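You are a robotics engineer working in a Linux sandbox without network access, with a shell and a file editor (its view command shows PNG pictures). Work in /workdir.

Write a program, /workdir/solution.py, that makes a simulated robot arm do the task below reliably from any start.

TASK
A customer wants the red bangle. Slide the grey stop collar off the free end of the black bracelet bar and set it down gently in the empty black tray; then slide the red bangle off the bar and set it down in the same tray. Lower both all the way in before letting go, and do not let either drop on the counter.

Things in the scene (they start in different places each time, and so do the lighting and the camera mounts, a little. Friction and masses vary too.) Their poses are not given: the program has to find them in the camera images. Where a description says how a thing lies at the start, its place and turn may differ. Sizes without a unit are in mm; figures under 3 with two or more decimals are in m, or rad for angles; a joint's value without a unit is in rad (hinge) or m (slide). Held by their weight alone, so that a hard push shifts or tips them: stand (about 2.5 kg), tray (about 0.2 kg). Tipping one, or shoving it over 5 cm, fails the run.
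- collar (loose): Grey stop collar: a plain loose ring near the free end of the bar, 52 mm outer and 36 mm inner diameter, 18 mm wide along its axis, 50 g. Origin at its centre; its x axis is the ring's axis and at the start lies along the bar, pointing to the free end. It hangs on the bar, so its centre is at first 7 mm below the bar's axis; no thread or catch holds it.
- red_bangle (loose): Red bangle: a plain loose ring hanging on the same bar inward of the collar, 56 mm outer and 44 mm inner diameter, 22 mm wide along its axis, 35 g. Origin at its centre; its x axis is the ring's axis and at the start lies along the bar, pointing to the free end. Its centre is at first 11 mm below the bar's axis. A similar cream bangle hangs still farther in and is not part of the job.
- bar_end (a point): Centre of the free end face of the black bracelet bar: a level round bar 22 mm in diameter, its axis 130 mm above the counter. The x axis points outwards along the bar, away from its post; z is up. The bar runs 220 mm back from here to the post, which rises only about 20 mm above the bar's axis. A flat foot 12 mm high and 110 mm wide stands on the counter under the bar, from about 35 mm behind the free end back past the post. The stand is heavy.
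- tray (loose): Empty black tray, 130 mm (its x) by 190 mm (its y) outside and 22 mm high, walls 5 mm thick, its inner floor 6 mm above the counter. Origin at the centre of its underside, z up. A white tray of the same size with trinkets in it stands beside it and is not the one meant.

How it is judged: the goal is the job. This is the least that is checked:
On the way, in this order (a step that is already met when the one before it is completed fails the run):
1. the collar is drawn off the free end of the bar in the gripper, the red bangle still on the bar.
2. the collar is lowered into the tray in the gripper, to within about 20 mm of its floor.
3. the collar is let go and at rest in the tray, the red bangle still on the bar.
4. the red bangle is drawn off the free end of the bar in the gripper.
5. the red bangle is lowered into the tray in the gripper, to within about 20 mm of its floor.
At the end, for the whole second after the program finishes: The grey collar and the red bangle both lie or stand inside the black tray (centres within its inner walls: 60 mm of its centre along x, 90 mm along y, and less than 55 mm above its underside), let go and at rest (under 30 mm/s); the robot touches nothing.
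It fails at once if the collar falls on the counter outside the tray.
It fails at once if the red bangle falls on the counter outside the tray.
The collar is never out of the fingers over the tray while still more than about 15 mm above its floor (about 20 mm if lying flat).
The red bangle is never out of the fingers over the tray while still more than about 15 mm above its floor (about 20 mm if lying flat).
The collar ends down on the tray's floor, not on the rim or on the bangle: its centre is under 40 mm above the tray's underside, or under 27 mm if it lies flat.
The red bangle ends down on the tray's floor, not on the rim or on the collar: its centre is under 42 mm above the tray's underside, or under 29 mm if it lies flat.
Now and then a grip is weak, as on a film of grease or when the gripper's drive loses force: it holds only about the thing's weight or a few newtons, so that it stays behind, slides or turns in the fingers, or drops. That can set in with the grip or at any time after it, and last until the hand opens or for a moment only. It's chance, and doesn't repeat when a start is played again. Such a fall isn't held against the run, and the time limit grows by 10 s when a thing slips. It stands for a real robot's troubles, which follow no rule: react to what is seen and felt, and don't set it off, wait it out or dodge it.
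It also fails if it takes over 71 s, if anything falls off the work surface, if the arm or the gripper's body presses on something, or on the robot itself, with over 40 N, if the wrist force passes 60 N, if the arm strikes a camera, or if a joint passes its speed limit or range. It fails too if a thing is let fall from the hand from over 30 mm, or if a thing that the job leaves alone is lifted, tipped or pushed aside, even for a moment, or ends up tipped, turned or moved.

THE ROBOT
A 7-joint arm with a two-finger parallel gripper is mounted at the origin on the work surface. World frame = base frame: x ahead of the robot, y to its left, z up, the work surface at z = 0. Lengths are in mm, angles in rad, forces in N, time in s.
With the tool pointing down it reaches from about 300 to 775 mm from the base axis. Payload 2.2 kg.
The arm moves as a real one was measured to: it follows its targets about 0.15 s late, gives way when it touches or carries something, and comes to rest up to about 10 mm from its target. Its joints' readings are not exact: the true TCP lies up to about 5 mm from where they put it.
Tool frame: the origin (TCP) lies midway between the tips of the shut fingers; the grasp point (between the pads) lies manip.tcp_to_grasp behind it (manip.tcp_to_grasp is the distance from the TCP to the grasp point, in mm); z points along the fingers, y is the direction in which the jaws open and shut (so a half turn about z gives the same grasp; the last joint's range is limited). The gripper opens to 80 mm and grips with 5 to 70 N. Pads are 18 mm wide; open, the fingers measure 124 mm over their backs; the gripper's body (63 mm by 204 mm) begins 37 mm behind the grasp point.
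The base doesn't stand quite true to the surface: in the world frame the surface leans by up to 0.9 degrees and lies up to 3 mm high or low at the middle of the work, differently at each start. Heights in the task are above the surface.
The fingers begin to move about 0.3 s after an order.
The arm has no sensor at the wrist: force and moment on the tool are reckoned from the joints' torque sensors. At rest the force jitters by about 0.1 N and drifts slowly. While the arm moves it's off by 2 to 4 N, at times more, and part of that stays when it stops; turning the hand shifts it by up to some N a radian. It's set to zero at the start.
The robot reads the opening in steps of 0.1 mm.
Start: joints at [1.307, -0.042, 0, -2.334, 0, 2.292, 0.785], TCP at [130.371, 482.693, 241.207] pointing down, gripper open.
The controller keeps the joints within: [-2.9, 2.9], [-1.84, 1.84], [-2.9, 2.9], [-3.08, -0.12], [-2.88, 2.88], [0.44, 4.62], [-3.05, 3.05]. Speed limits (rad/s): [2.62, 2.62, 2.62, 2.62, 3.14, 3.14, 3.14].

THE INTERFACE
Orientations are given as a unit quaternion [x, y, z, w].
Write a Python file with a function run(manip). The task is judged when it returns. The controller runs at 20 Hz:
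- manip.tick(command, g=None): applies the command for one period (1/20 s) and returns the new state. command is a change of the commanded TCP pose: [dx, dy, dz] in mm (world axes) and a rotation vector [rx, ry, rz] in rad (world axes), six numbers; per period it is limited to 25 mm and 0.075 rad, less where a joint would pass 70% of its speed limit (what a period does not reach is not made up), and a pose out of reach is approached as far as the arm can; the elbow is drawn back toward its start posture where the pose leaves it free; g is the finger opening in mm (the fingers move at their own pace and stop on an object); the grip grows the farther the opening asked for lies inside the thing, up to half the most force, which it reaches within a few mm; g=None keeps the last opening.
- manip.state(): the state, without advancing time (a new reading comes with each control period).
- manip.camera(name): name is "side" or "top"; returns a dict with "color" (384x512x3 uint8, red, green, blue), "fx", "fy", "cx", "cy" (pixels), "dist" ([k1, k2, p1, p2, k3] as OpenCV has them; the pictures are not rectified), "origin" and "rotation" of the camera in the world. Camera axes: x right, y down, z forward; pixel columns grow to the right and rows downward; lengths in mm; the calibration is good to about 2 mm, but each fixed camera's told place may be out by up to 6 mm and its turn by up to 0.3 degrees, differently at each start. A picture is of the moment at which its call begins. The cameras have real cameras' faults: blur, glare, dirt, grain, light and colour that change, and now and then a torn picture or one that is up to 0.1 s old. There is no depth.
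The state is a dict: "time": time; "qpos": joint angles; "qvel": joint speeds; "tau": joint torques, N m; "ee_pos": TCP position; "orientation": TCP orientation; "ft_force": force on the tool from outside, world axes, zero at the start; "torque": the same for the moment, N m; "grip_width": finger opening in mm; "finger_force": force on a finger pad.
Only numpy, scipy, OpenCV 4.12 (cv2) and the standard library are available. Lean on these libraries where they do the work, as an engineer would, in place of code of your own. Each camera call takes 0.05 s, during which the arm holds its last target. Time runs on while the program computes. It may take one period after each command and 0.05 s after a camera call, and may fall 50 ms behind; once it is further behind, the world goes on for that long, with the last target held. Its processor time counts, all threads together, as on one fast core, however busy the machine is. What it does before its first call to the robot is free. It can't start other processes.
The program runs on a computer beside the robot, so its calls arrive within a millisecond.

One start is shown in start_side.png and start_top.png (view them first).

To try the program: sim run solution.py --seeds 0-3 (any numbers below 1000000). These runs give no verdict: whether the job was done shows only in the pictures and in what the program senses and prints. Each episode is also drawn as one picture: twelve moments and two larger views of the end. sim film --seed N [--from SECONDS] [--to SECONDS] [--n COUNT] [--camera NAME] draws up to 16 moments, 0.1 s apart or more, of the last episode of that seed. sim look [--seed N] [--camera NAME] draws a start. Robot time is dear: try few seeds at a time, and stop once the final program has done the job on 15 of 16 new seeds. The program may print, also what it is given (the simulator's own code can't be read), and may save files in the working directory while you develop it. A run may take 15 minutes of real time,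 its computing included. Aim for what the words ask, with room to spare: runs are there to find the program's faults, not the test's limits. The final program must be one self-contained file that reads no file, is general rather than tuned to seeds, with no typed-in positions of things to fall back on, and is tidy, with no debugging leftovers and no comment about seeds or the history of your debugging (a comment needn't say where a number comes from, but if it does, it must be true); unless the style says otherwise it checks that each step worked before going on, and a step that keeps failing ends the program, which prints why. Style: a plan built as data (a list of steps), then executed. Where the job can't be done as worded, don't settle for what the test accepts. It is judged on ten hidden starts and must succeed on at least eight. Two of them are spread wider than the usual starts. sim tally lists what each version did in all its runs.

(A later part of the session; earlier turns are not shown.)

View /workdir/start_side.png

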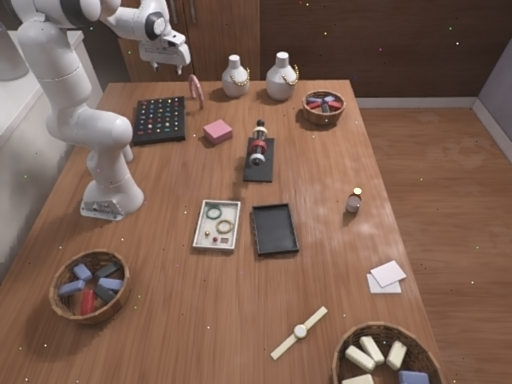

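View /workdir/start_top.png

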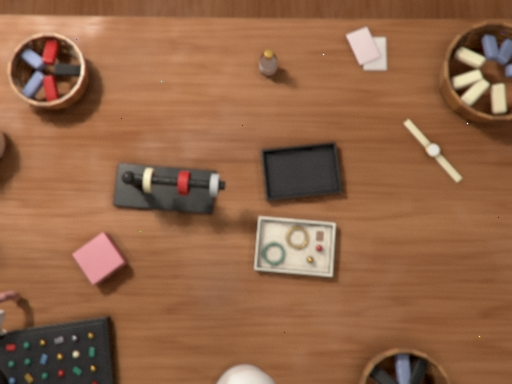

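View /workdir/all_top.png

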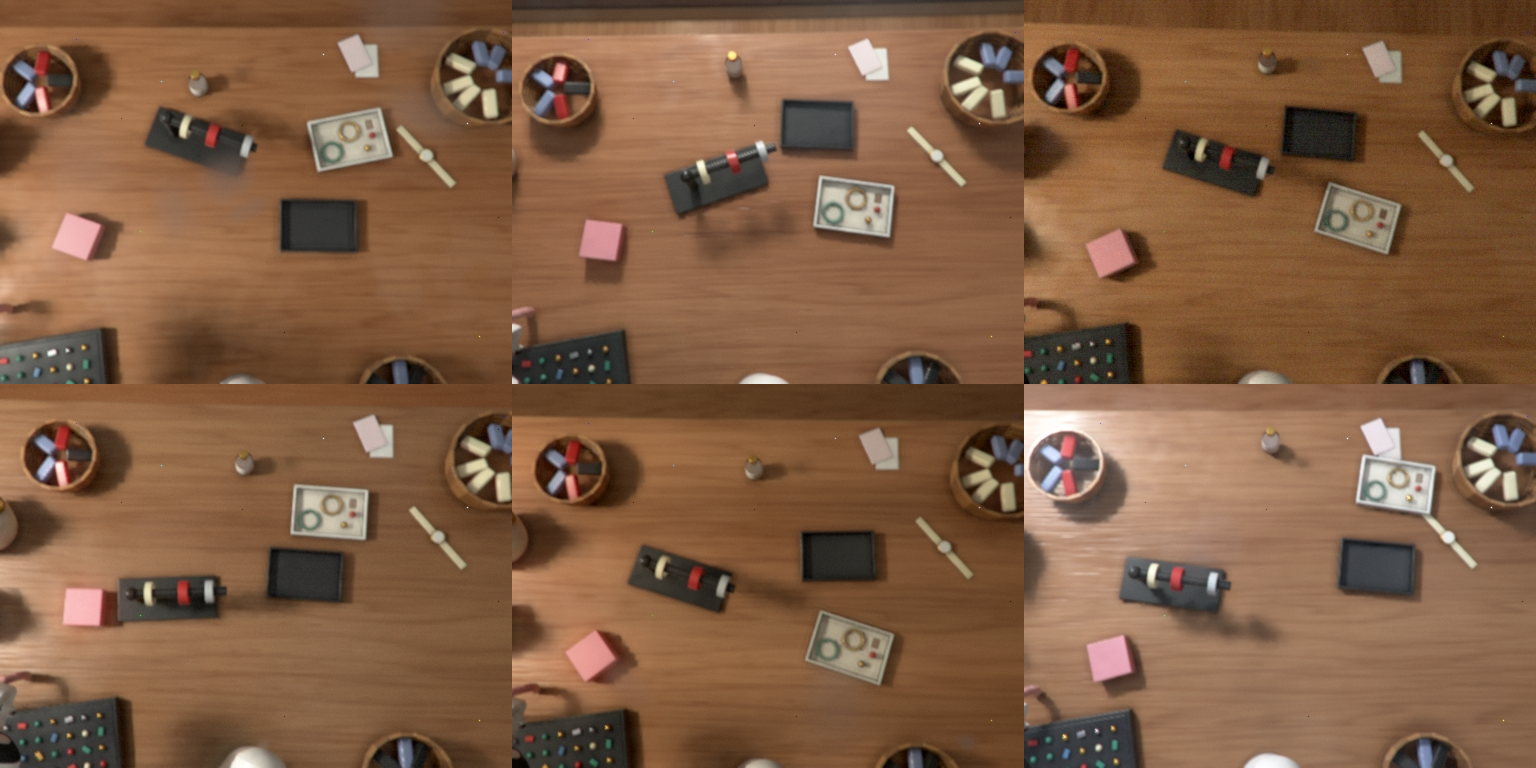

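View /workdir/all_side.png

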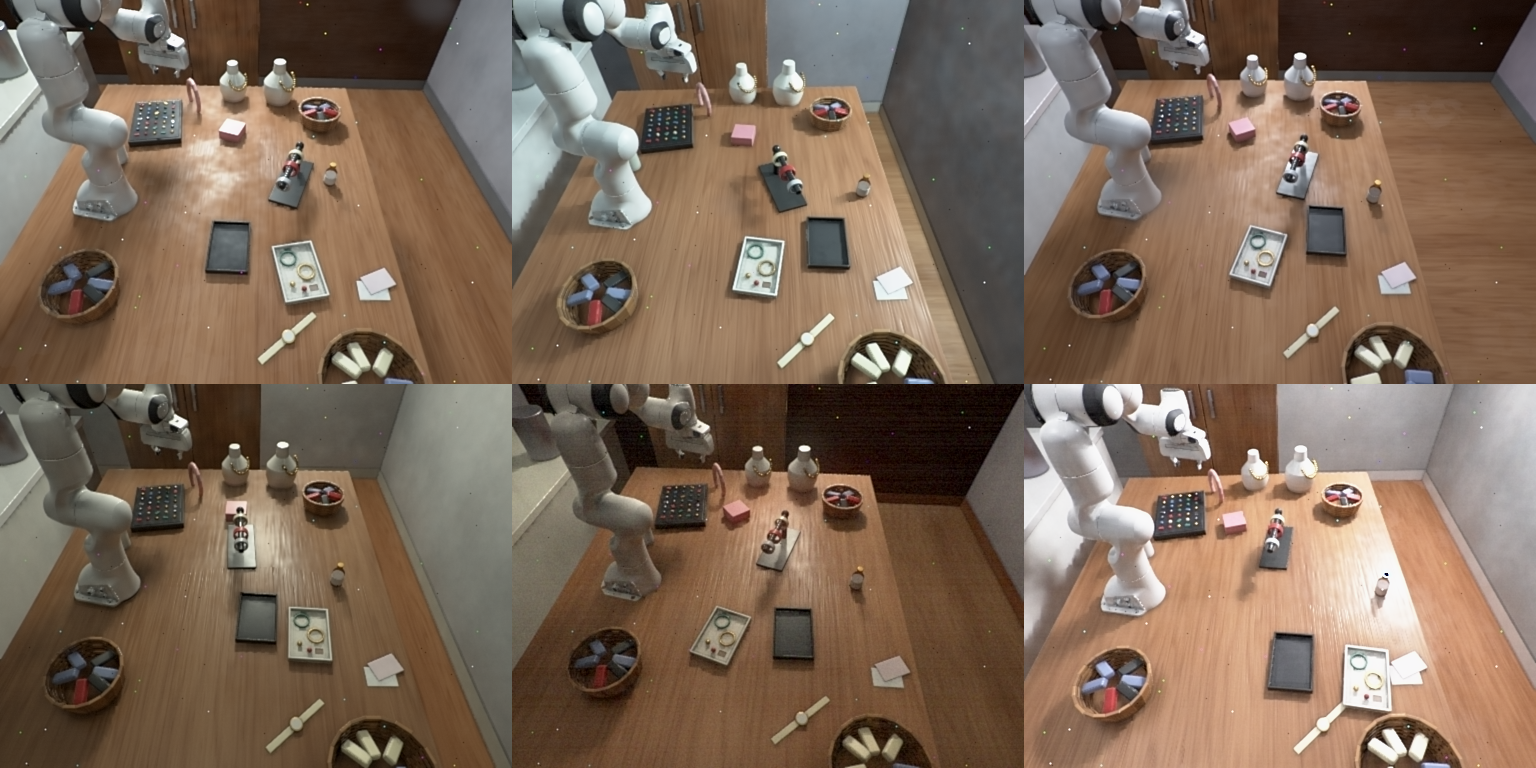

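```bash
cd /workdir; cat > v2.py <<'E'
import pickle,glob,cv2,numpy as np
ct=[(205,135),(210,175),(195,160),(172,213),(170,192),(150,198)]
cs=[(292,172),(272,175),(275,165),(240,150),(266,152),(250,152)]
for n,cc,hw,hh,s in [('top',ct,64,42,5),('side',cs,40,45,6)]:
    im=[]
    for i in range(6):
        d=pickle.load(open(f'data/s{i}.pkl','rb'))
        a=np.median([c['color'] for c in d[n]],0).astype(np.uint8)[:,:,::-1]
        x,y=cc[i]
        im.append(cv2.resize(a[y-hh:y+hh,x-hw:x+hw],None,fx=s,fy=s,interpolation=cv2.INTER_CUBIC))
    cv2.imwrite(f'z_{n}.png',np.vstack([np.hstack(im[:3]),np.hstack(im[3:])]))
E
python3 v2.py
```

View /workdir/z_top.png

View /workdir/z_side.png

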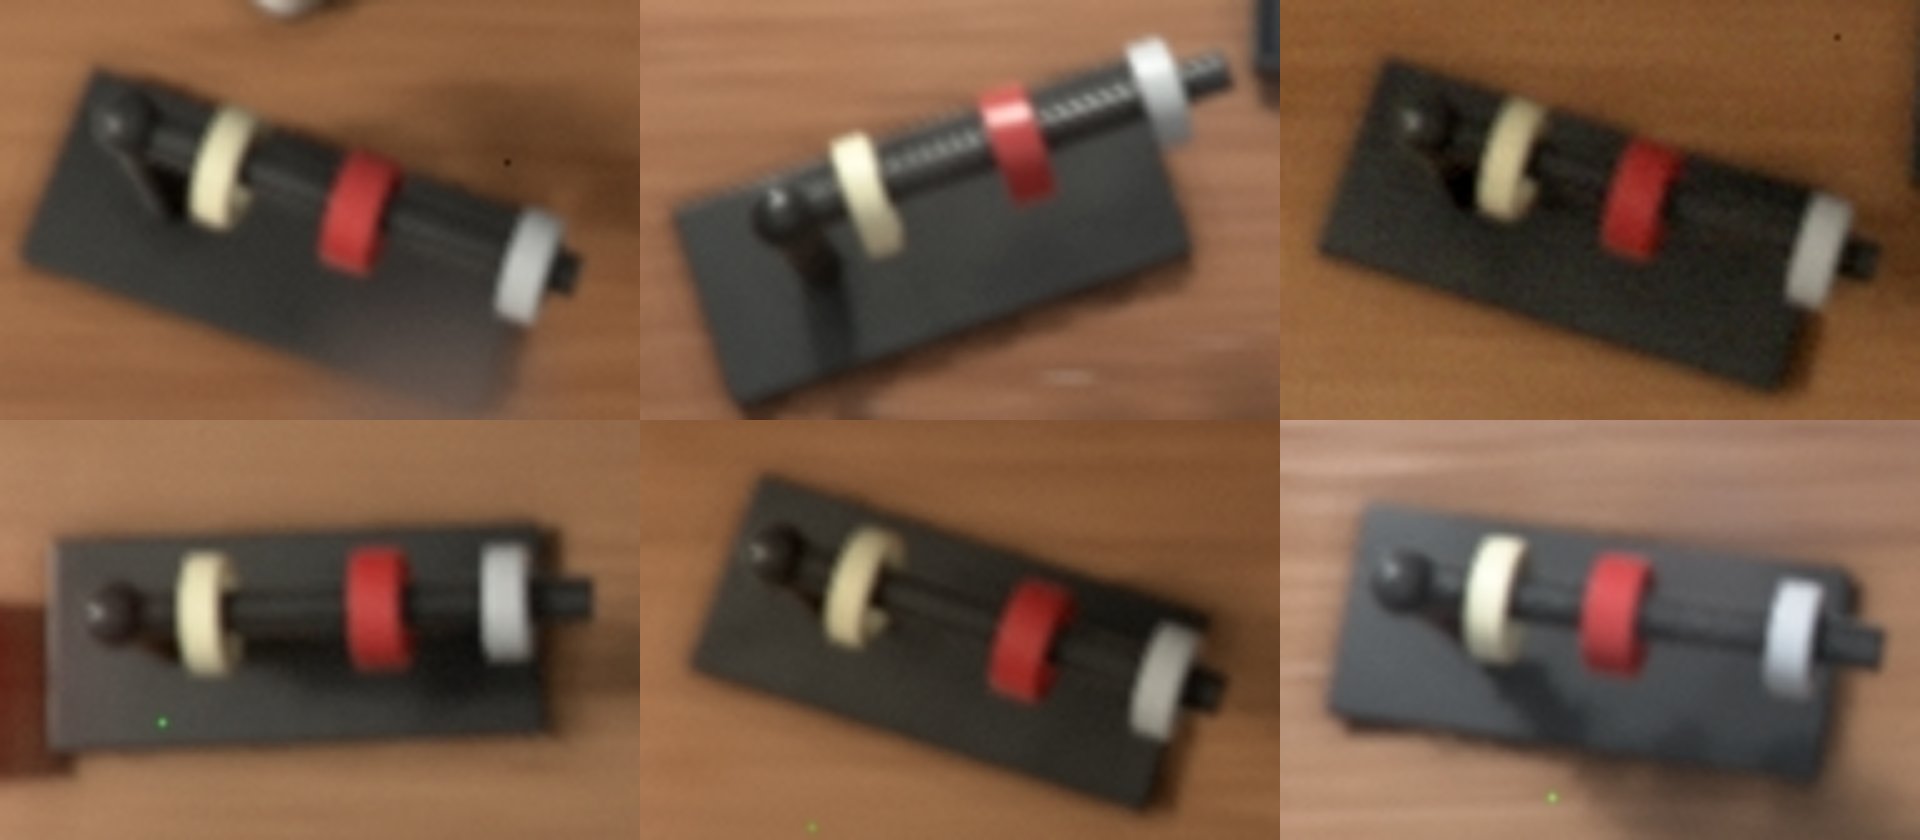

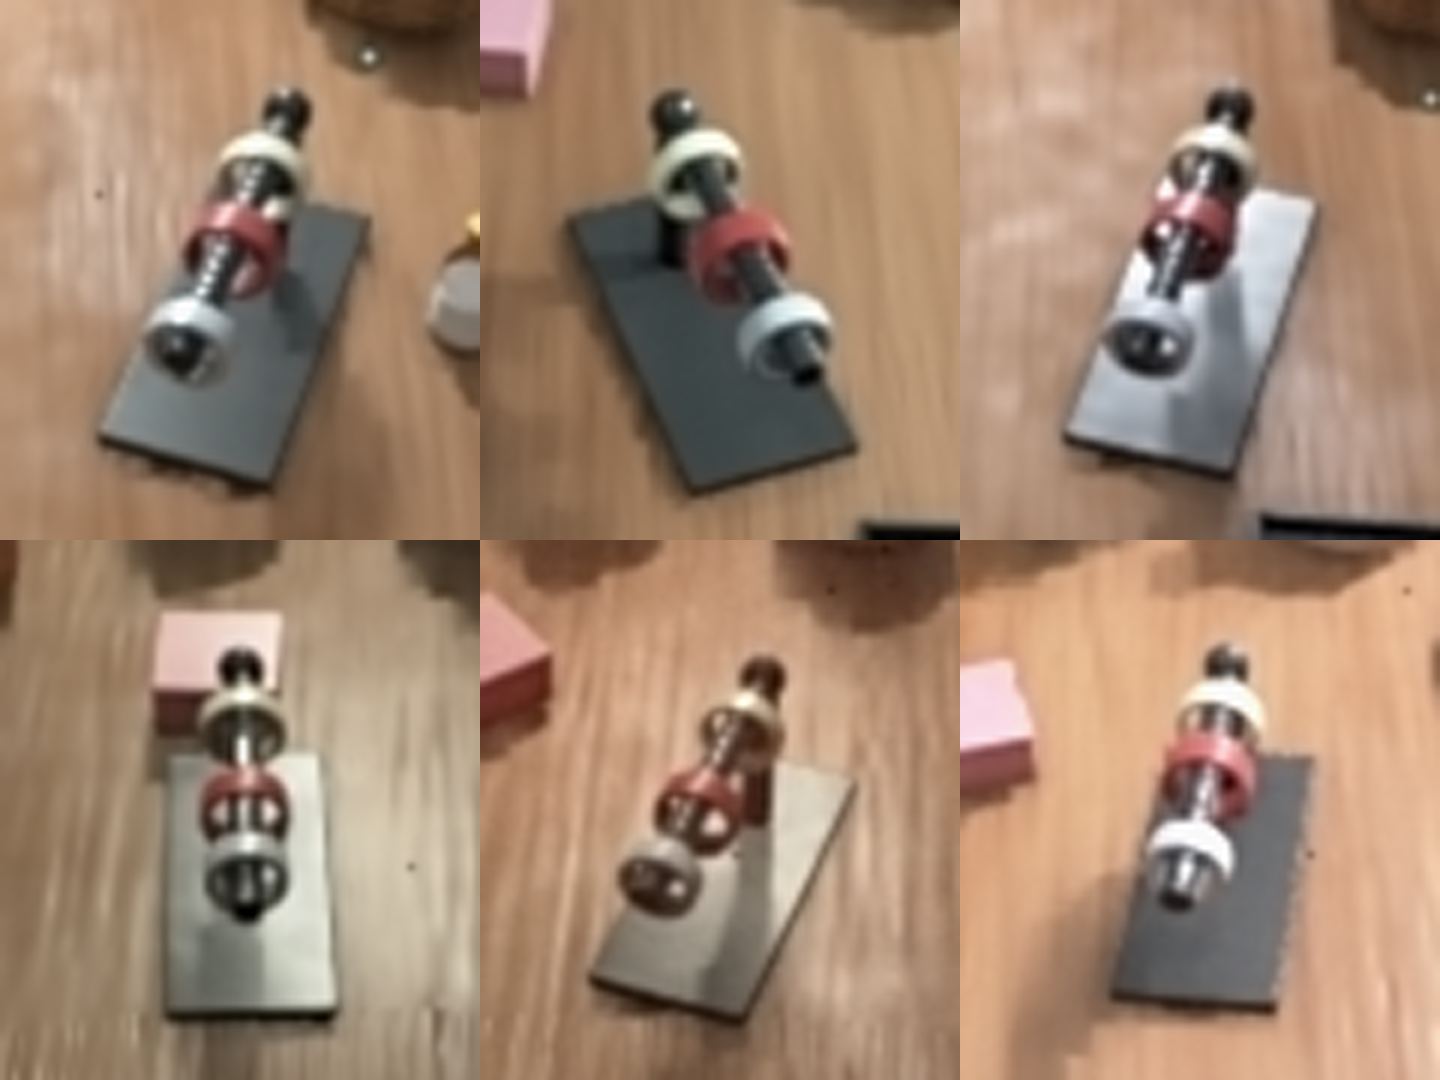

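```bash
cd /workdir; cat > p0.py <<'E'
import pickle,cv2,numpy as np
from scipy.spatial.transform import Rotation as R
def proj(c,P):
    p=(P-c['origin'])@R.from_quat(c['rotation']).as_matrix()
    u=p[...,:2]/p[...,2:]; r=(u*u).sum(-1,keepdims=True); k=c['dist']
    return u*(1+k[0]*r+k[1]*r*r+k[4]*r**3)*[c['fx'],c['fy']]+[c['cx'],c['cy']]
rows=[]
for i in range(6):
    d=pickle.load(open(f'data/s{i}.pkl','rb')); c=d['top'][0]
    print([np.round(x['color'].reshape(-1,3).mean(0),1) for x in d['top']])
    a=np.median([c['color'] for c in d['top']],0).astype(np.float32)
    X,Y=np.meshgrid(np.arange(850,200,-2.),np.arange(450,-450,-2.),indexing='ij')
    uv=proj(c,np.stack([X,Y,0*X+120],-1)).astype(np.float32)
    m=cv2.remap(a,uv,None,cv2.INTER_LINEAR)
    r,g,b=np.moveaxis(m,-1,0)+8
    red=np.log(r/g)-0.8*np.log(g/b)
    chroma=(r-b)/(r+b)
    g3=lambda x:np.dstack([np.clip(x,0,255)]*3)
    rows.append(np.hstack([m[:,:,::-1],g3(red*200+30),g3(chroma*300+80),g3(b*1.3)]))
cv2.imwrite('o.png',np.vstack(rows))
E
python3 p0.py
```

View /workdir/o.png

```text
[array([130.8,  93.5,  66.1]), array([130.8,  93.5,  66. ]), array([139. ,  99.9,  71.1]), array([130.8,  93.5,  66. ])]
[array([135. ,  99.3,  75.4]), array([140.3, 103.5,  78.8]), array([140.3, 103.5,  78.8]), array([136. , 100.1,  76. ])]
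[array([115.2,  78.5,  47.3]), array([111.6,  75.8,  45.2]), array([115.3,  78.5,  47.2]), array([121. ,  82.9,  50.3])]
[array([127.3,  93.8,  67.8]), array([128.6,  94.9,  68.6]), array([128.5,  94.8,  68.6]), array([129.3,  95.5,  69.1])]
[array([116.6,  80.5,  52.7]), array([116.2,  80.2,  52.4]), array([112.1,  77. ,  50. ]), array([118.4,  81.8,  53.6])]
[array([148.6, 117. ,  96.2]), array([145.1, 114.2,  93.7]), array([147.6, 116.2,  95.5]), array([147.6, 116.2,  95.5])]
[ WARN:0@5.509] global loadsave.cpp:1063 imwrite_ Unsupported depth image for selected encoder is fallbacked to CV_8U.
```

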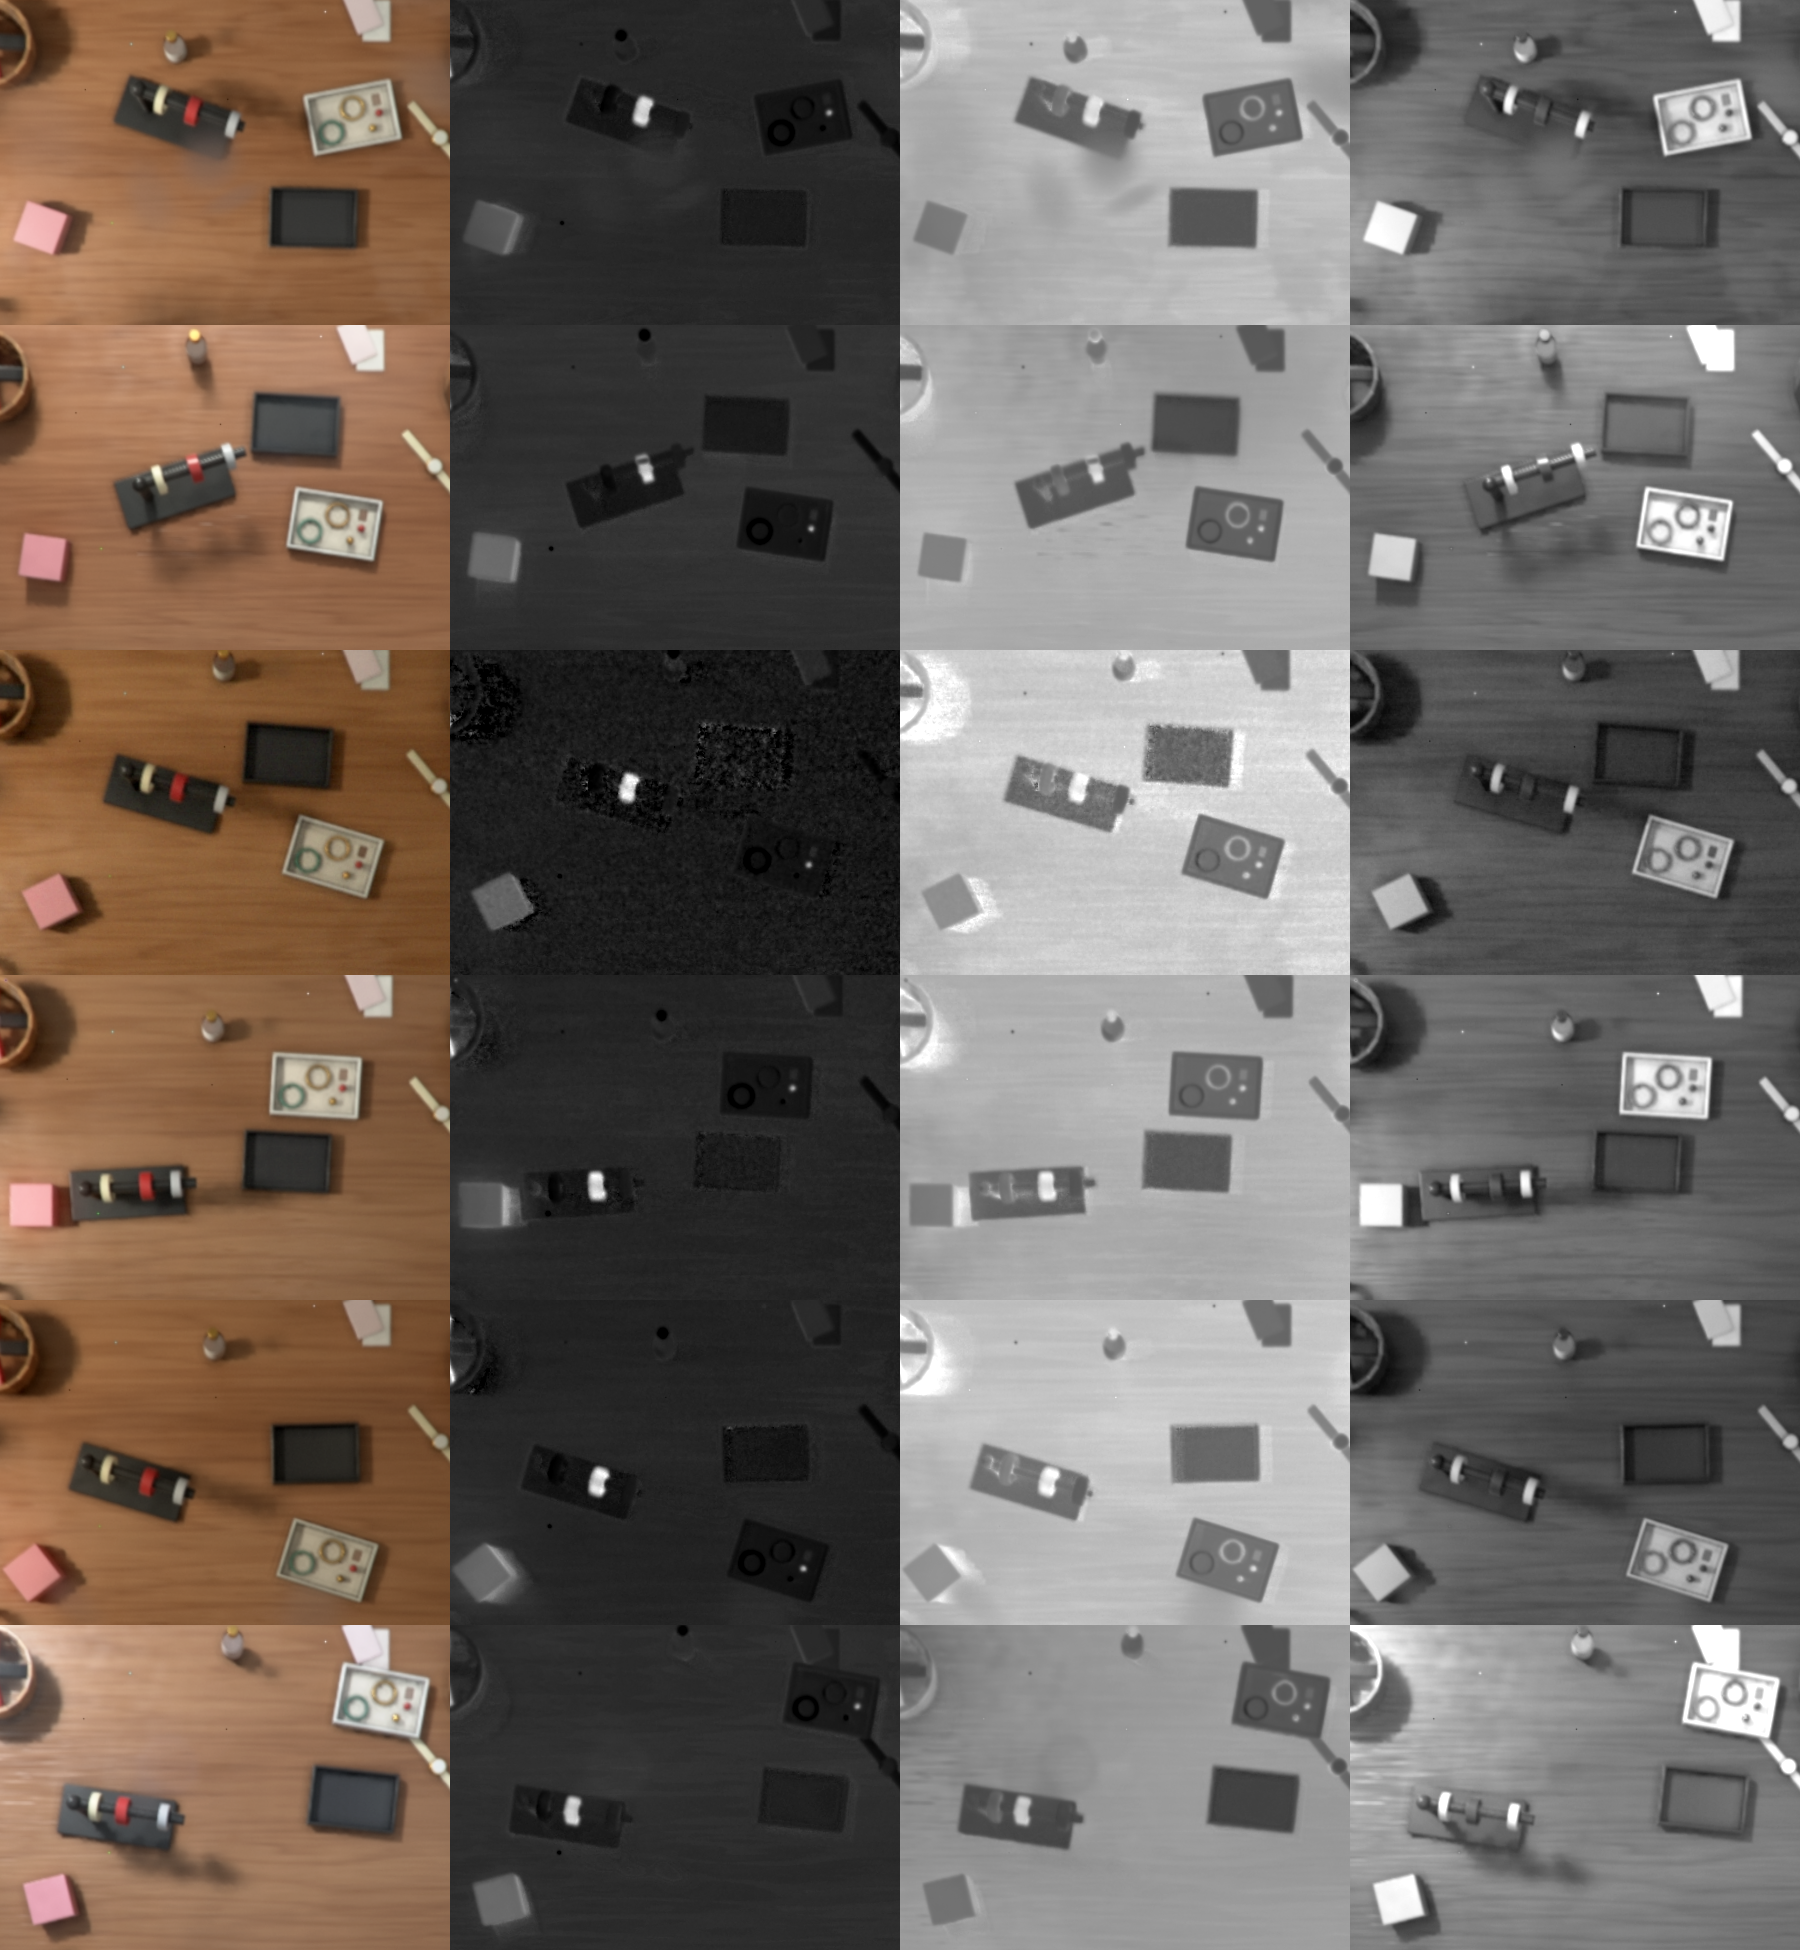

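```bash
cd /workdir; cat > per.py <<'E'
from dataclasses import dataclass

import cv2
import numpy as np
from scipy import ndimage
from scipy.spatial.transform import Rotation

UP = np.array([0.0, 0.0, 1.0])
BAR_HEIGHT, BAR_RADIUS, BAR_LENGTH = 130.0, 11.0, 220.0
FOOT_WIDTH, FOOT_HEIGHT, FOOT_SETBACK = 110.0, 12.0, 35.0
TRAY_SIZE, TRAY_HEIGHT, TRAY_FLOOR = np.array([130.0, 190.0]), 22.0, 6.0
REACH = (300.0, 775.0)

class StepFailed(Exception):
    """A step did not have the effect it should have."""

@dataclass(frozen=True)
class Ring:
    name: str
    radius: float
    bore: float
    width: float
    red: bool

    @property
    def sag(self):
        return self.bore - BAR_RADIUS

COLLAR = Ring("grey collar", 26.0, 18.0, 18.0, red=False)
BANGLE = Ring("red bangle", 28.0, 22.0, 22.0, red=True)

def unit(v):
    return v / np.linalg.norm(v, axis=-1, keepdims=True)

def heading(yaw):
    return np.array([np.cos(yaw), np.sin(yaw), 0.0])

def yaw_of(v):
    return np.arctan2(v[1], v[0])

def across(v):
    return np.cross(UP, v)

def redness(rgb):
    r, g, b = np.moveaxis(rgb + 12, -1, 0)
    return np.log(r / g) - 0.8 * np.maximum(np.log(g / b), 0)

def warmth(rgb):
    r, _, b = np.moveaxis(rgb + 8, -1, 0)
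    return (r - b) / (r + b)

def paleness(rgb):
    return np.log(rgb[..., 2] + 40)

def sample(image, pixels):
    flat = pixels.reshape(len(pixels), -1, 2).astype(np.float32)
    values = cv2.remap(image, flat, None, cv2.INTER_LINEAR, borderMode=cv2.BORDER_REPLICATE)
    return values.reshape(pixels.shape[:-1] + image.shape[2:])

class Picture:
    def __init__(self, frames):
        shot = frames[0]
        self.rgb = np.median([f["color"] for f in frames], axis=0).astype(np.float32)
        self.origin = np.array(shot["origin"], float)
        self.axes = Rotation.from_quat(shot["rotation"]).as_matrix()
        self.matrix = np.array([[shot["fx"], 0, shot["cx"]], [0, shot["fy"], shot["cy"]], [0, 0, 1]])
        self.dist = np.array(shot["dist"], float)

    def project(self, points):
        local = (points - self.origin) @ self.axes
        xy = local[..., :2] / local[..., 2:]
        r2 = (xy * xy).sum(-1, keepdims=True)
        k1, k2, _, _, k3 = self.dist
        return xy * (1 + r2 * (k1 + r2 * (k2 + r2 * k3))) * self.matrix.diagonal()[:2] + self.matrix[:2, 2]

    def ray(self, pixel):
        xy = cv2.undistortPoints(np.array([[pixel]], float), self.matrix, self.dist).ravel()
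        return unit(self.axes @ np.append(xy, 1.0))

    def at_height(self, pixel, z):
        ray = self.ray(pixel)
        return self.origin + ray * (z - self.origin[2]) / ray[2]

    def colours(self, points):
        return sample(self.rgb, self.project(points))

def grid(centre, axis, lengthwise, crosswise):
    return centre + lengthwise[:, None, None] * axis + crosswise[None, :, None] * across(axis)

def work_area(z, step):
    points = grid(z * UP, heading(0), np.arange(150, 880, step), np.arange(-560, 560, step))
    return points

def ring_edges(picture, ring, centre, axis):
    """Pixel pairs just inside and just outside the outline of the part of a ring that faces the camera."""
    view = unit(picture.origin - centre)
    near = axis * np.sign(view @ axis)
    front = unit(view - (view @ axis) * axis)
    side = np.cross(axis, front)
    angles = np.radians(np.r_[-60:61:8])[:, None]
    arc = np.cos(angles) * front + np.sin(angles) * side
    along = np.linspace(-0.35, 0.35, 8)[:, None] * ring.width * axis
    half = near * ring.width / 2
    edges = [(centre - half + ring.radius * arc, -near), (centre + half + ring.bore * arc, near),
             (centre + along + ring.radius * side, side), (centre + along - ring.radius * side, -side)]
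    inner, outer = [], []
    for points, outward in edges:
        pixels = picture.project(points)
        tangent = unit(np.gradient(pixels, axis=0))
        normal = tangent[:, ::-1] * [1, -1]
        normal *= np.sign(((picture.project(points + outward) - pixels) * normal).sum(-1, keepdims=True))
        inner.append(pixels - normal)
        outer.append(pixels + normal)
    return np.vstack(inner), np.vstack(outer)

def sight_ring(picture, ring, centre, axis, reach=4.0):
    feature = redness(picture.rgb) if ring.red else paleness(picture.rgb)
    inner, outer = ring_edges(picture, ring, centre, axis)
    steps = np.arange(-reach, reach + 0.01, 0.2)
    shifts = np.stack(np.meshgrid(steps, steps), -1).reshape(-1, 1, 2)
    contrast = sample(feature, inner + shifts) - sample(feature, outer + shifts)
    score = (np.sign(contrast) * np.sqrt(np.abs(contrast))).mean(1)
    best = score.argmax()
    return picture.project(centre) + shifts[best, 0], score[best]

def pale_bands(top, origin, axis, distances):
    """How much each place along a line looks like a pale ring on a dark bar."""
    strip = paleness(top.colours(grid(origin, axis, distances, np.arange(-20, 21, 4.0))))
    band = ndimage.uniform_filter1d(np.sort(strip, axis=1)[:, 2:6].mean(1), 5)
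    bar = ndimage.uniform_filter1d(strip[:, 3:8].mean(1), 3)
    gap = int(round(17 / (distances[1] - distances[0])))
    return band - np.maximum(np.roll(bar, gap), np.roll(bar, -gap))

def find_stand(top):
    area = work_area(BAR_HEIGHT - BANGLE.sag, 3.0)
    red = redness(top.colours(area))
    blob = cv2.GaussianBlur(red, (0, 0), 3) - cv2.GaussianBlur(red, (0, 0), 9)
    peaks = np.argwhere((blob == ndimage.maximum_filter(blob, 15)) & (blob > 0.3 * blob.max()))
    peaks = sorted(map(tuple, peaks), key=lambda p: -blob[p])[:5]
    distances = np.arange(-200, 201, 2.0)
    sides = [(distances < -28) & (distances > -170), (distances > 28) & (distances < 170)]
    found = []
    for peak in peaks:
        for yaw in np.radians(np.arange(0, 180, 3)):
            bands = pale_bands(top, area[peak], heading(yaw), distances)
            picks = [np.where(side, bands, -np.inf).argmax() for side in sides]
            found.append((bands[picks].min() + 0.5 * bands[picks].max(), area[peak], area[peak] + distances[picks, None] * heading(yaw)))
    score, bangle, pale = max(found, key=lambda f: f[0])
    tints = [warmth(top.colours(grid(p, heading(0), np.arange(-4, 5.0), np.arange(-4, 5.0))).mean((0, 1))) for p in pale]
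    collar, cream = pale[np.argsort(tints)]
    axis = unit(collar - cream)
    centres = []
    for ring, guess, z in ((COLLAR, collar, COLLAR.sag), (BANGLE, bangle, BANGLE.sag), (CREAM, cream, CREAM.sag)):
        guess = top.at_height(top.project(guess), BAR_HEIGHT - z)
        px, sc = sight_ring(top, ring, guess, axis)
        centres.append(top.at_height(px, BAR_HEIGHT - z))
    collar, bangle, cream = centres
    axis = heading(yaw_of(collar - cream))
    print('score',round(score,2),'tints',np.round(tints,2),'yaw',np.degrees([yaw_of(axis),yaw_of(collar-bangle)]).round(1),np.round(centres,1).tolist())
    d=np.arange(10,70,1.0)
    on_axis=collar+COLLAR.sag*UP
    rgb=top.colours(grid(on_axis,axis,d,np.arange(-5,6,2.5))).mean(1)
    rise=np.gradient(ndimage.gaussian_filter1d(np.log(rgb[:,0]+20),1.5))
    end=d[ndimage.gaussian_filter1d(rise,1).argmax()]
    print('  end',end, rise.max().round(3))
    return centres, axis, on_axis+end*axis
CREAM = Ring("cream", 28.0, 22.0, 18.0, red=False)

def find_tray(top, end, axis):
    step = 3.0
    area = work_area(TRAY_HEIGHT / 2, step)
    rgb = cv2.GaussianBlur(top.colours(area), (0, 0), 0.8)
    wood = np.median(rgb, axis=(0, 1))
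    grey = np.clip(2 - 2.2 * (warmth(rgb) + 0.1) / (warmth(wood) + 0.1), 0, 1)
    dark = np.clip(3 - 3 * rgb[..., 0] / wood[0], 0, 1)
    black = (grey * dark).astype(np.float32)
    offset = area - end
    on_stand = (np.abs(offset @ across(axis)) < FOOT_WIDTH / 2) & (np.abs(offset @ axis + 150) < 130)
    black[on_stand] = 0
    span = np.arange(-44, 45) * step
    found = []
    for yaw in np.radians(np.arange(-90, 90, 2.0)):
        local = grid(np.zeros(3), heading(0), span, span) @ np.array([heading(yaw), across(heading(yaw))]).T
        outside = (np.abs(local) - TRAY_SIZE / 2).max(-1)
        inner, border = np.clip(0.5 - outside / step, 0, 1), np.clip(outside / step + 0.5, 0, 1) * (outside < 14)
        fit = cv2.filter2D(black, -1, (inner / inner.sum() - 0.6 * border / border.sum()).astype(np.float32), borderType=cv2.BORDER_CONSTANT)
        _, score, _, (col, row) = cv2.minMaxLoc(fit)
        found.append((score, area[row, col], yaw))
    score, centre, yaw = max(found, key=lambda f: f[0])
    print('  tray',round(score,2),centre,np.degrees(yaw))
    return centre*[1,1,0], yaw
E
cat > t1.py <<'E'
import pickle,time,glob,sys
from per import *
T=[];S=[]
for f in sorted(glob.glob(sys.argv[1])):
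    d=pickle.load(open(f,'rb')); top=Picture(d['top']); side=Picture(d['side'])
    t=time.process_time()
    cs,ax,end=find_stand(top); tc,ty=find_tray(top,end,ax)
    px,sc=sight_ring(side,BANGLE,cs[1],ax,7)
    print('  side shift',(px-side.project(cs[1])).round(1),sc,'t',time.process_time()-t)
    def draw(pic,c,hw,hh,s,pts):
        x,y=pic.project(c).astype(int); im=cv2.resize(np.pad(pic.rgb,((200,200),(200,200),(0,0)))[y-hh+200:y+hh+200,x-hw+200:x+hw+200,::-1].clip(0,255).astype(np.uint8),None,fx=s,fy=s,interpolation=cv2.INTER_CUBIC)
        for p in pts: cv2.circle(im,tuple(((p-[x-hw,y-hh]+.5)*s).astype(int).tolist()),1,(0,255,0),-1)
        return im
    pts=[top.project(end)]
    for r,c in zip((COLLAR,BANGLE,CREAM),cs): pts+=list(np.mean(ring_edges(top,r,c,ax),0))
    for a in np.linspace(-1,1,9):
        for b in(-1,1):
            for u,v in((a,b),(b,a)): pts.append(top.project(tc+11*UP+u*65*heading(ty)+v*95*across(heading(ty))))
    a=draw(top,end+60*ax,150,60,4,pts)
    b=draw(side,cs[1],30,30,8,np.mean(ring_edges(side,BANGLE,cs[1],ax),0)+px-side.project(cs[1]))
    T.append(np.hstack([a,b]))
cv2.imwrite('o.png',np.vstack(T[:3]));cv2.imwrite('o2.png',np.vstack(T[3:]))
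E
python3 t1.py 'data/s*.pkl'
```

View /workdir/o.png

View /workdir/o2.png

```text
score 1.18 tints [0.01 0.12] yaw [-108.2 -109.2] [[600.6, -14.7, 123.0], [626.9, 60.9, 119.0], [647.4, 128.0, 119.0]]
  end 22.0 0.111
  tray 0.93 [ 426. -188.   11.] -2.0
  side shift [-1.6  0.4] 0.4454782 t 2.7663085880000002
score 0.67 tints [-0.    0.12] yaw [-69.5 -69.3] [[588.9, -5.6, 123.0], [563.8, 60.8, 119.0], [538.1, 130.4, 119.0]]
  end 35.0 0.038
  tray 0.87 [ 684. -152.   11.] -2.0
  side shift [1.8 4. ] 0.4535519 t 2.354841897
score 1.34 tints [0.05 0.17] yaw [-106.1 -105.4] [[550.7, 7.8, 123.0], [573.0, 89.2, 119.0], [592.9, 154.0, 119.0]]
  end 26.0 0.081
  tray 0.9 [ 675. -137.   11.] -4.0
  side shift [-0.4 -0.8] 0.41468588 t 2.448816591
score 1.46 tints [0.02 0.12] yaw [-87.2 -87.4] [[431.9, 97.6, 123.0], [429.4, 152.8, 119.0], [425.1, 236.2, 119.0]]
  end 40.0 0.111
  tray 0.92 [ 495. -134.   11.] -4.0
  side shift [0.6 0.4] 0.37789568 t 2.2838731569999986
score 1.23 tints [0.05 0.16] yaw [-105.5 -105.9] [[471.3, 88.5, 123.0], [488.5, 148.8, 119.0], [511.7, 233.7, 119.0]]
  end 28.0 0.095
  tray 0.9 [ 567. -194.   11.] 0.0
  side shift [-0.4 -0.8] 0.3412532 t 2.2675928360000004
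score 0.94 tints [-0.04  0.06] yaw [-98.8 -99. ] [[466.8, 122.0, 123.0], [479.3, 201.3, 119.0], [487.9, 258.6, 119.0]]
  end 41.0 0.097
  tray 0.92 [ 522. -278.   11.] -6.000000000000001
  side shift [-1.4  0. ] 0.4391676 t 1.9557999850000005
```

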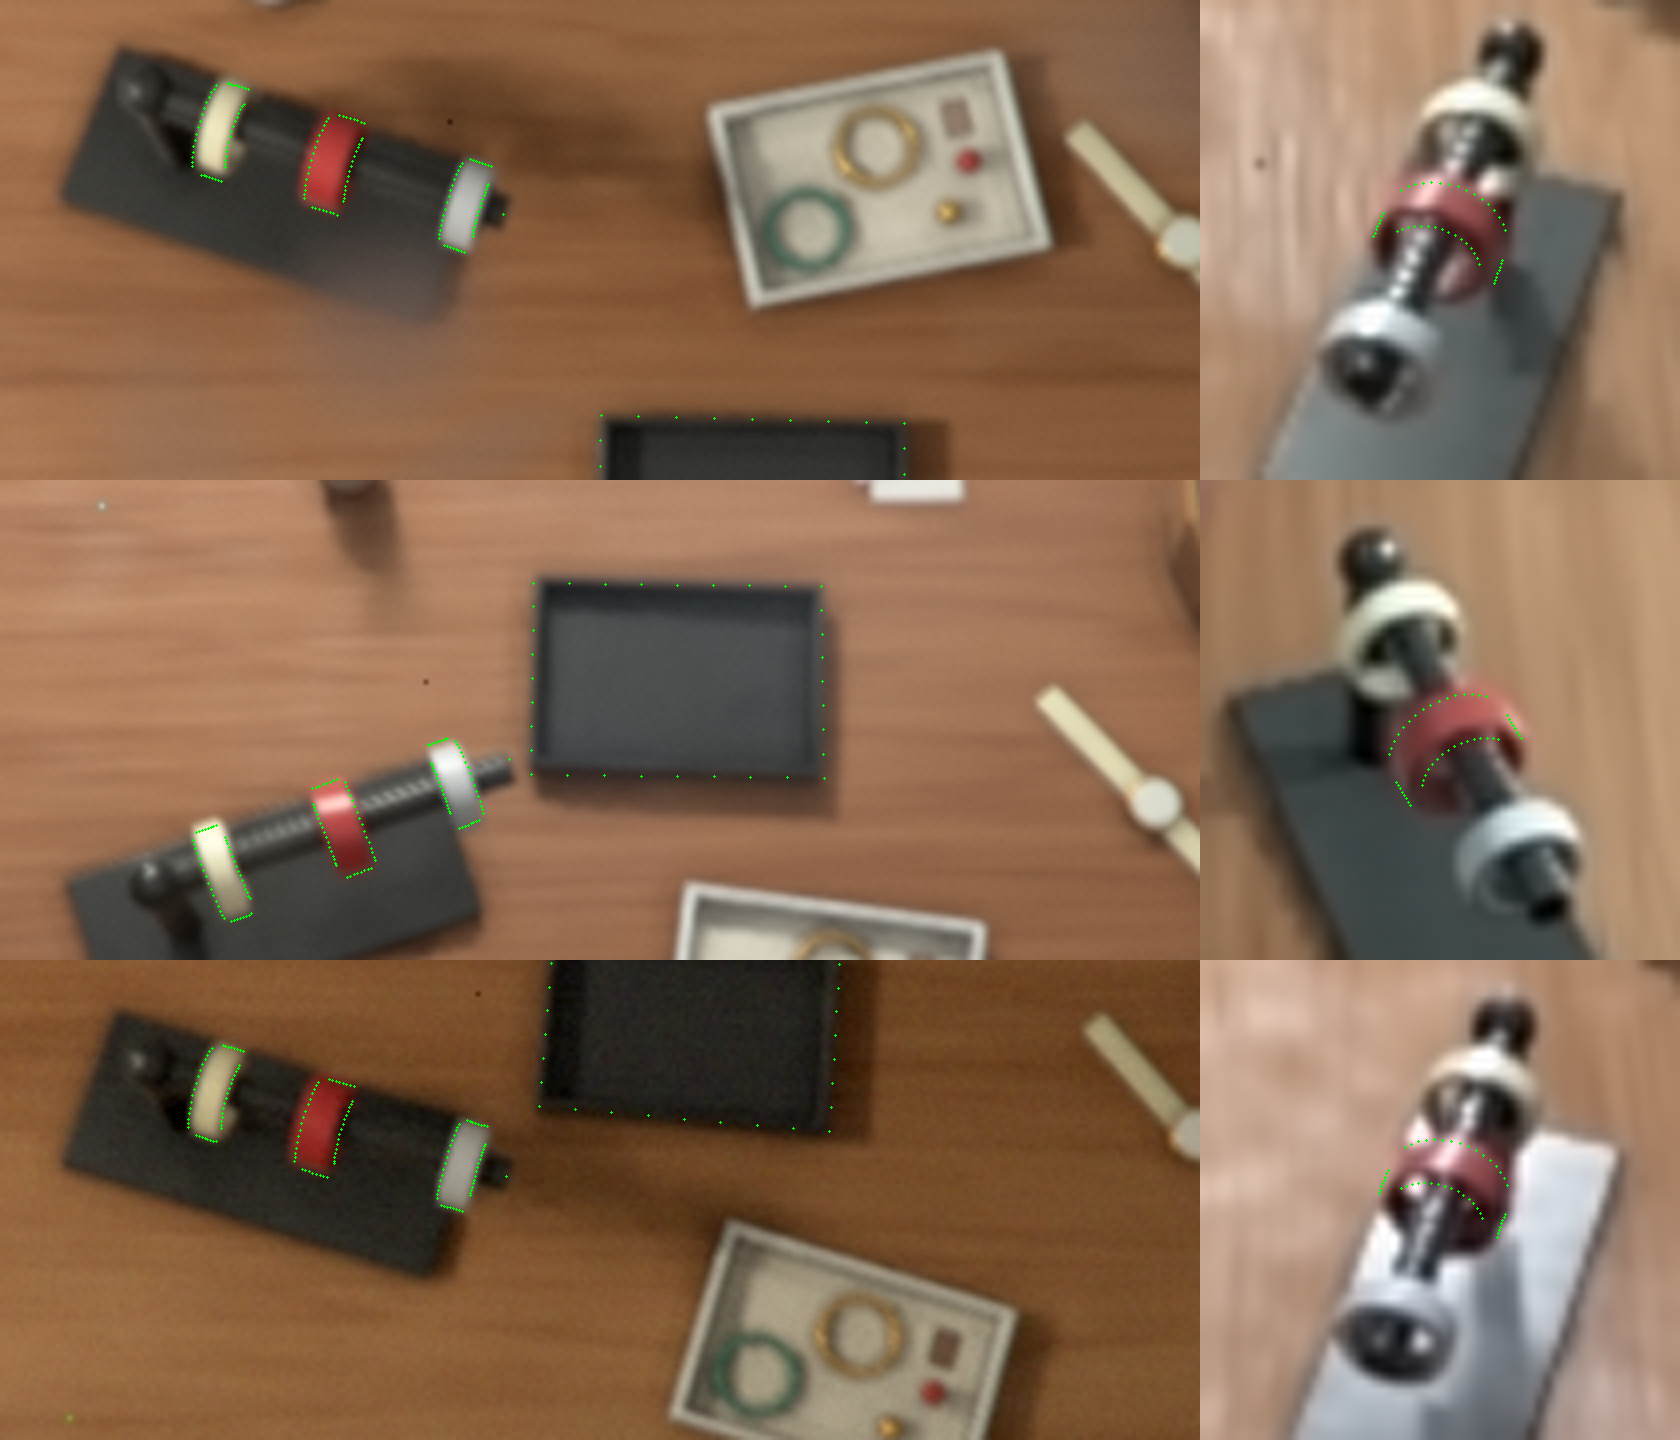

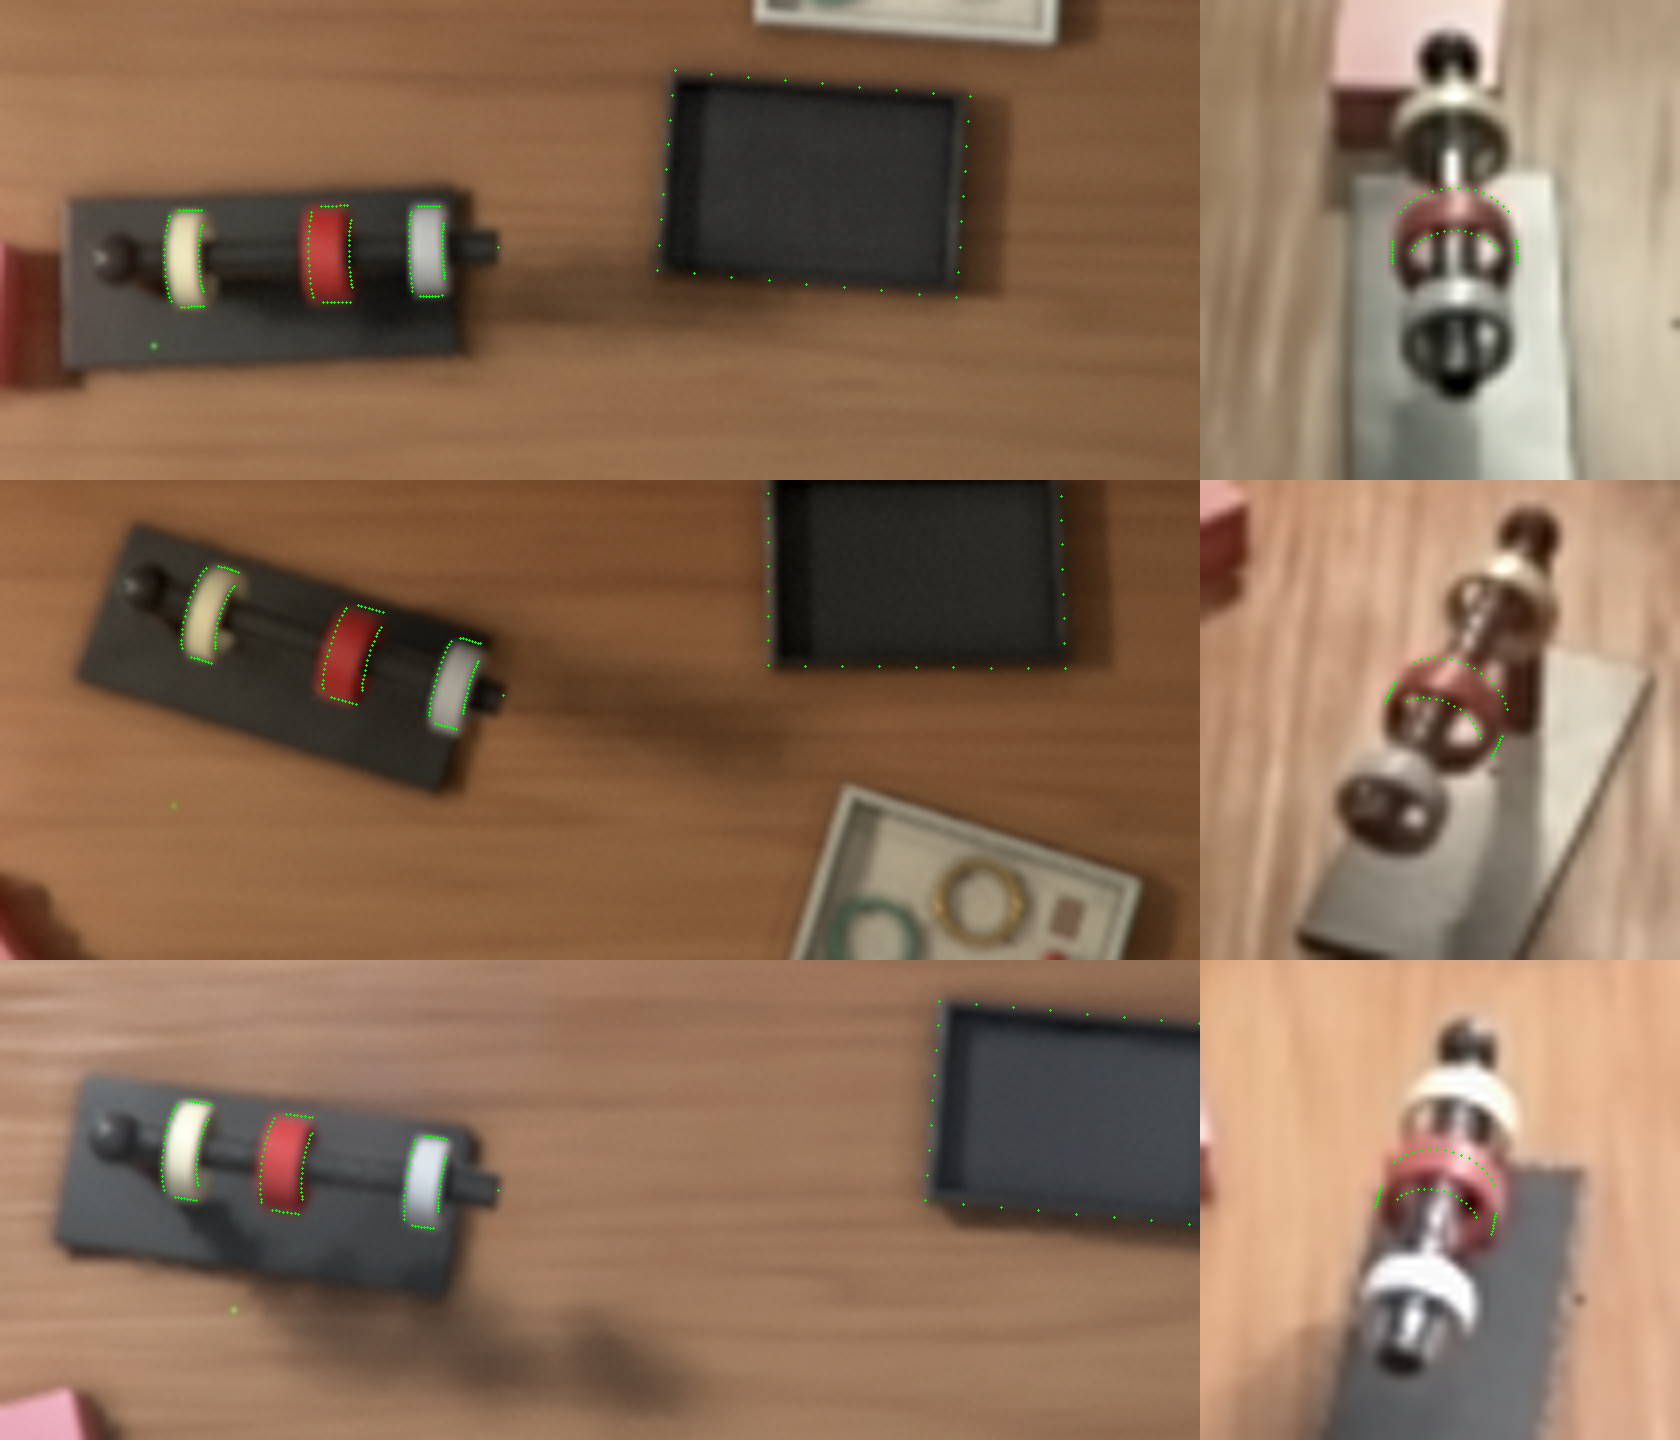

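```bash
cd /workdir; cat > ex1.py <<'E'
import pickle,sys,time
exec(open('/workdir/per.py').read())
def run(m):
    log=[];pics={}
    def shot(name):
        pics[name]={n:[m.camera(n) for _ in range(3)] for n in('top','side')}; pics[name]['s']=m.state()
    shot('start')
    top=Picture(pics['start']['top'])
    cs,ax,end=find_stand(top); tc,ty=find_tray(top,end,ax)
    s=m.state(); S=dict(p=s['ee_pos'].copy(),R=Rotation.from_quat(s['orientation']),tag='')
    def tick(c,g=None):
        s=m.tick(c,g); log.append(dict(s,cmd=S['p'].copy(),ref=S['p']-S.get('b',0),tag=S['tag'],Rr=S['R'].as_quat())); return s
    def down(axis):
        x=axis if axis[1]>0 else -axis
        return Rotation.from_matrix(np.array([x,np.cross(-UP,x),-UP]).T)
    S['b']=np.zeros(3)
    def move(tag,p,axis,T,g=None,hold=8,fix=16):
        S['tag']=tag;p=p-8.8*UP;p0=S['p']-S['b'];R0=S['R'];rv=(down(axis)*R0.inv()).as_rotvec();n=int(T*20);u0=0
        for i in range(1,n+1):
            t=i/n;u=t**3*(10-15*t+6*t*t);S['p']=S['p']+(p-p0)*(u-u0);tick(np.r_[(p-p0)*(u-u0),rv*(u-u0)],g);u0=u
        S['R']=down(axis)
        for i in range(hold): s=tick(np.zeros(6),g)
        for i in range(fix):
            e=0.15*(p-s['ee_pos']);er=0.15*(S['R']*Rotation.from_quat(s['orientation']).inv()).as_rotvec();S['b']+=e;S['p']=S['p']+e;s=tick(np.r_[e,er],g)
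    def grip(tag,g,n=24):
        S['tag']=tag
        for i in range(n): tick(np.zeros(6),g)
    c=cs[0]
    move('out',end+60*ax+110*UP,ax,2.5)
    move('out2',end+60*ax+20*UP,ax,1); shot('open'); grip('shut',0); shot('shut'); grip('open',80)
    move('hover',c+70*UP,ax,1.2); shot('hover')
    move('down',c,ax,1.2); shot('around'); grip('grip',30); shot('grip')
    move('lift',c+7*UP,ax,.5,fix=8)
    move('draw',end+40*ax,ax,1.5); shot('drawn')
    ay=across(heading(ty)); slot=tc-40*ay
    move('carry',slot+110*UP,ay,1.8); shot('carried')
    move('low',slot+48*UP,ay,1.)
    S['tag']='touch';f0=m.state()['ft_force'][2]
    for i in range(60):
        S['p']=S['p']-.6*UP;s=tick([0,0,-.6,0,0,0])
        if s['ft_force'][2]-f0>8:break
    grip('wait',None,8);shot('touch');grip('rel',68)
    move('up',slot+120*UP,ay,1.,fix=0);shot('up')
    move('away',np.array([350,300,250]),ay,2.,fix=0);shot('away')
    pickle.dump((log,pics,cs,ax,end,tc,ty),open('/workdir/data/ex1.pkl','wb'))
E
sim run ex1.py --seeds 3; ls pics
```

```text
seed 3: ran (37.4 s, 1.6 s of it while the program computed)
  peaks (forces smoothed over 0.04 s; joint_speed as a share of its limit): {'wrist_N': 7.77, 'joint_speed': 0.35}
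  printed:
    score 1.34 tints [0.02 0.13] yaw [-87.2 -87.4] [[428.9, 97.2, 123.0], [426.4, 152.3, 119.0], [422.2, 235.6, 119.0]]
      end 39.0 0.101
      tray 0.92 [ 495. -134.   11.] -4.0
seed 3 drawn, picture: /workdir/pics/film_7_3.png
1 run
film_7_3.png
```

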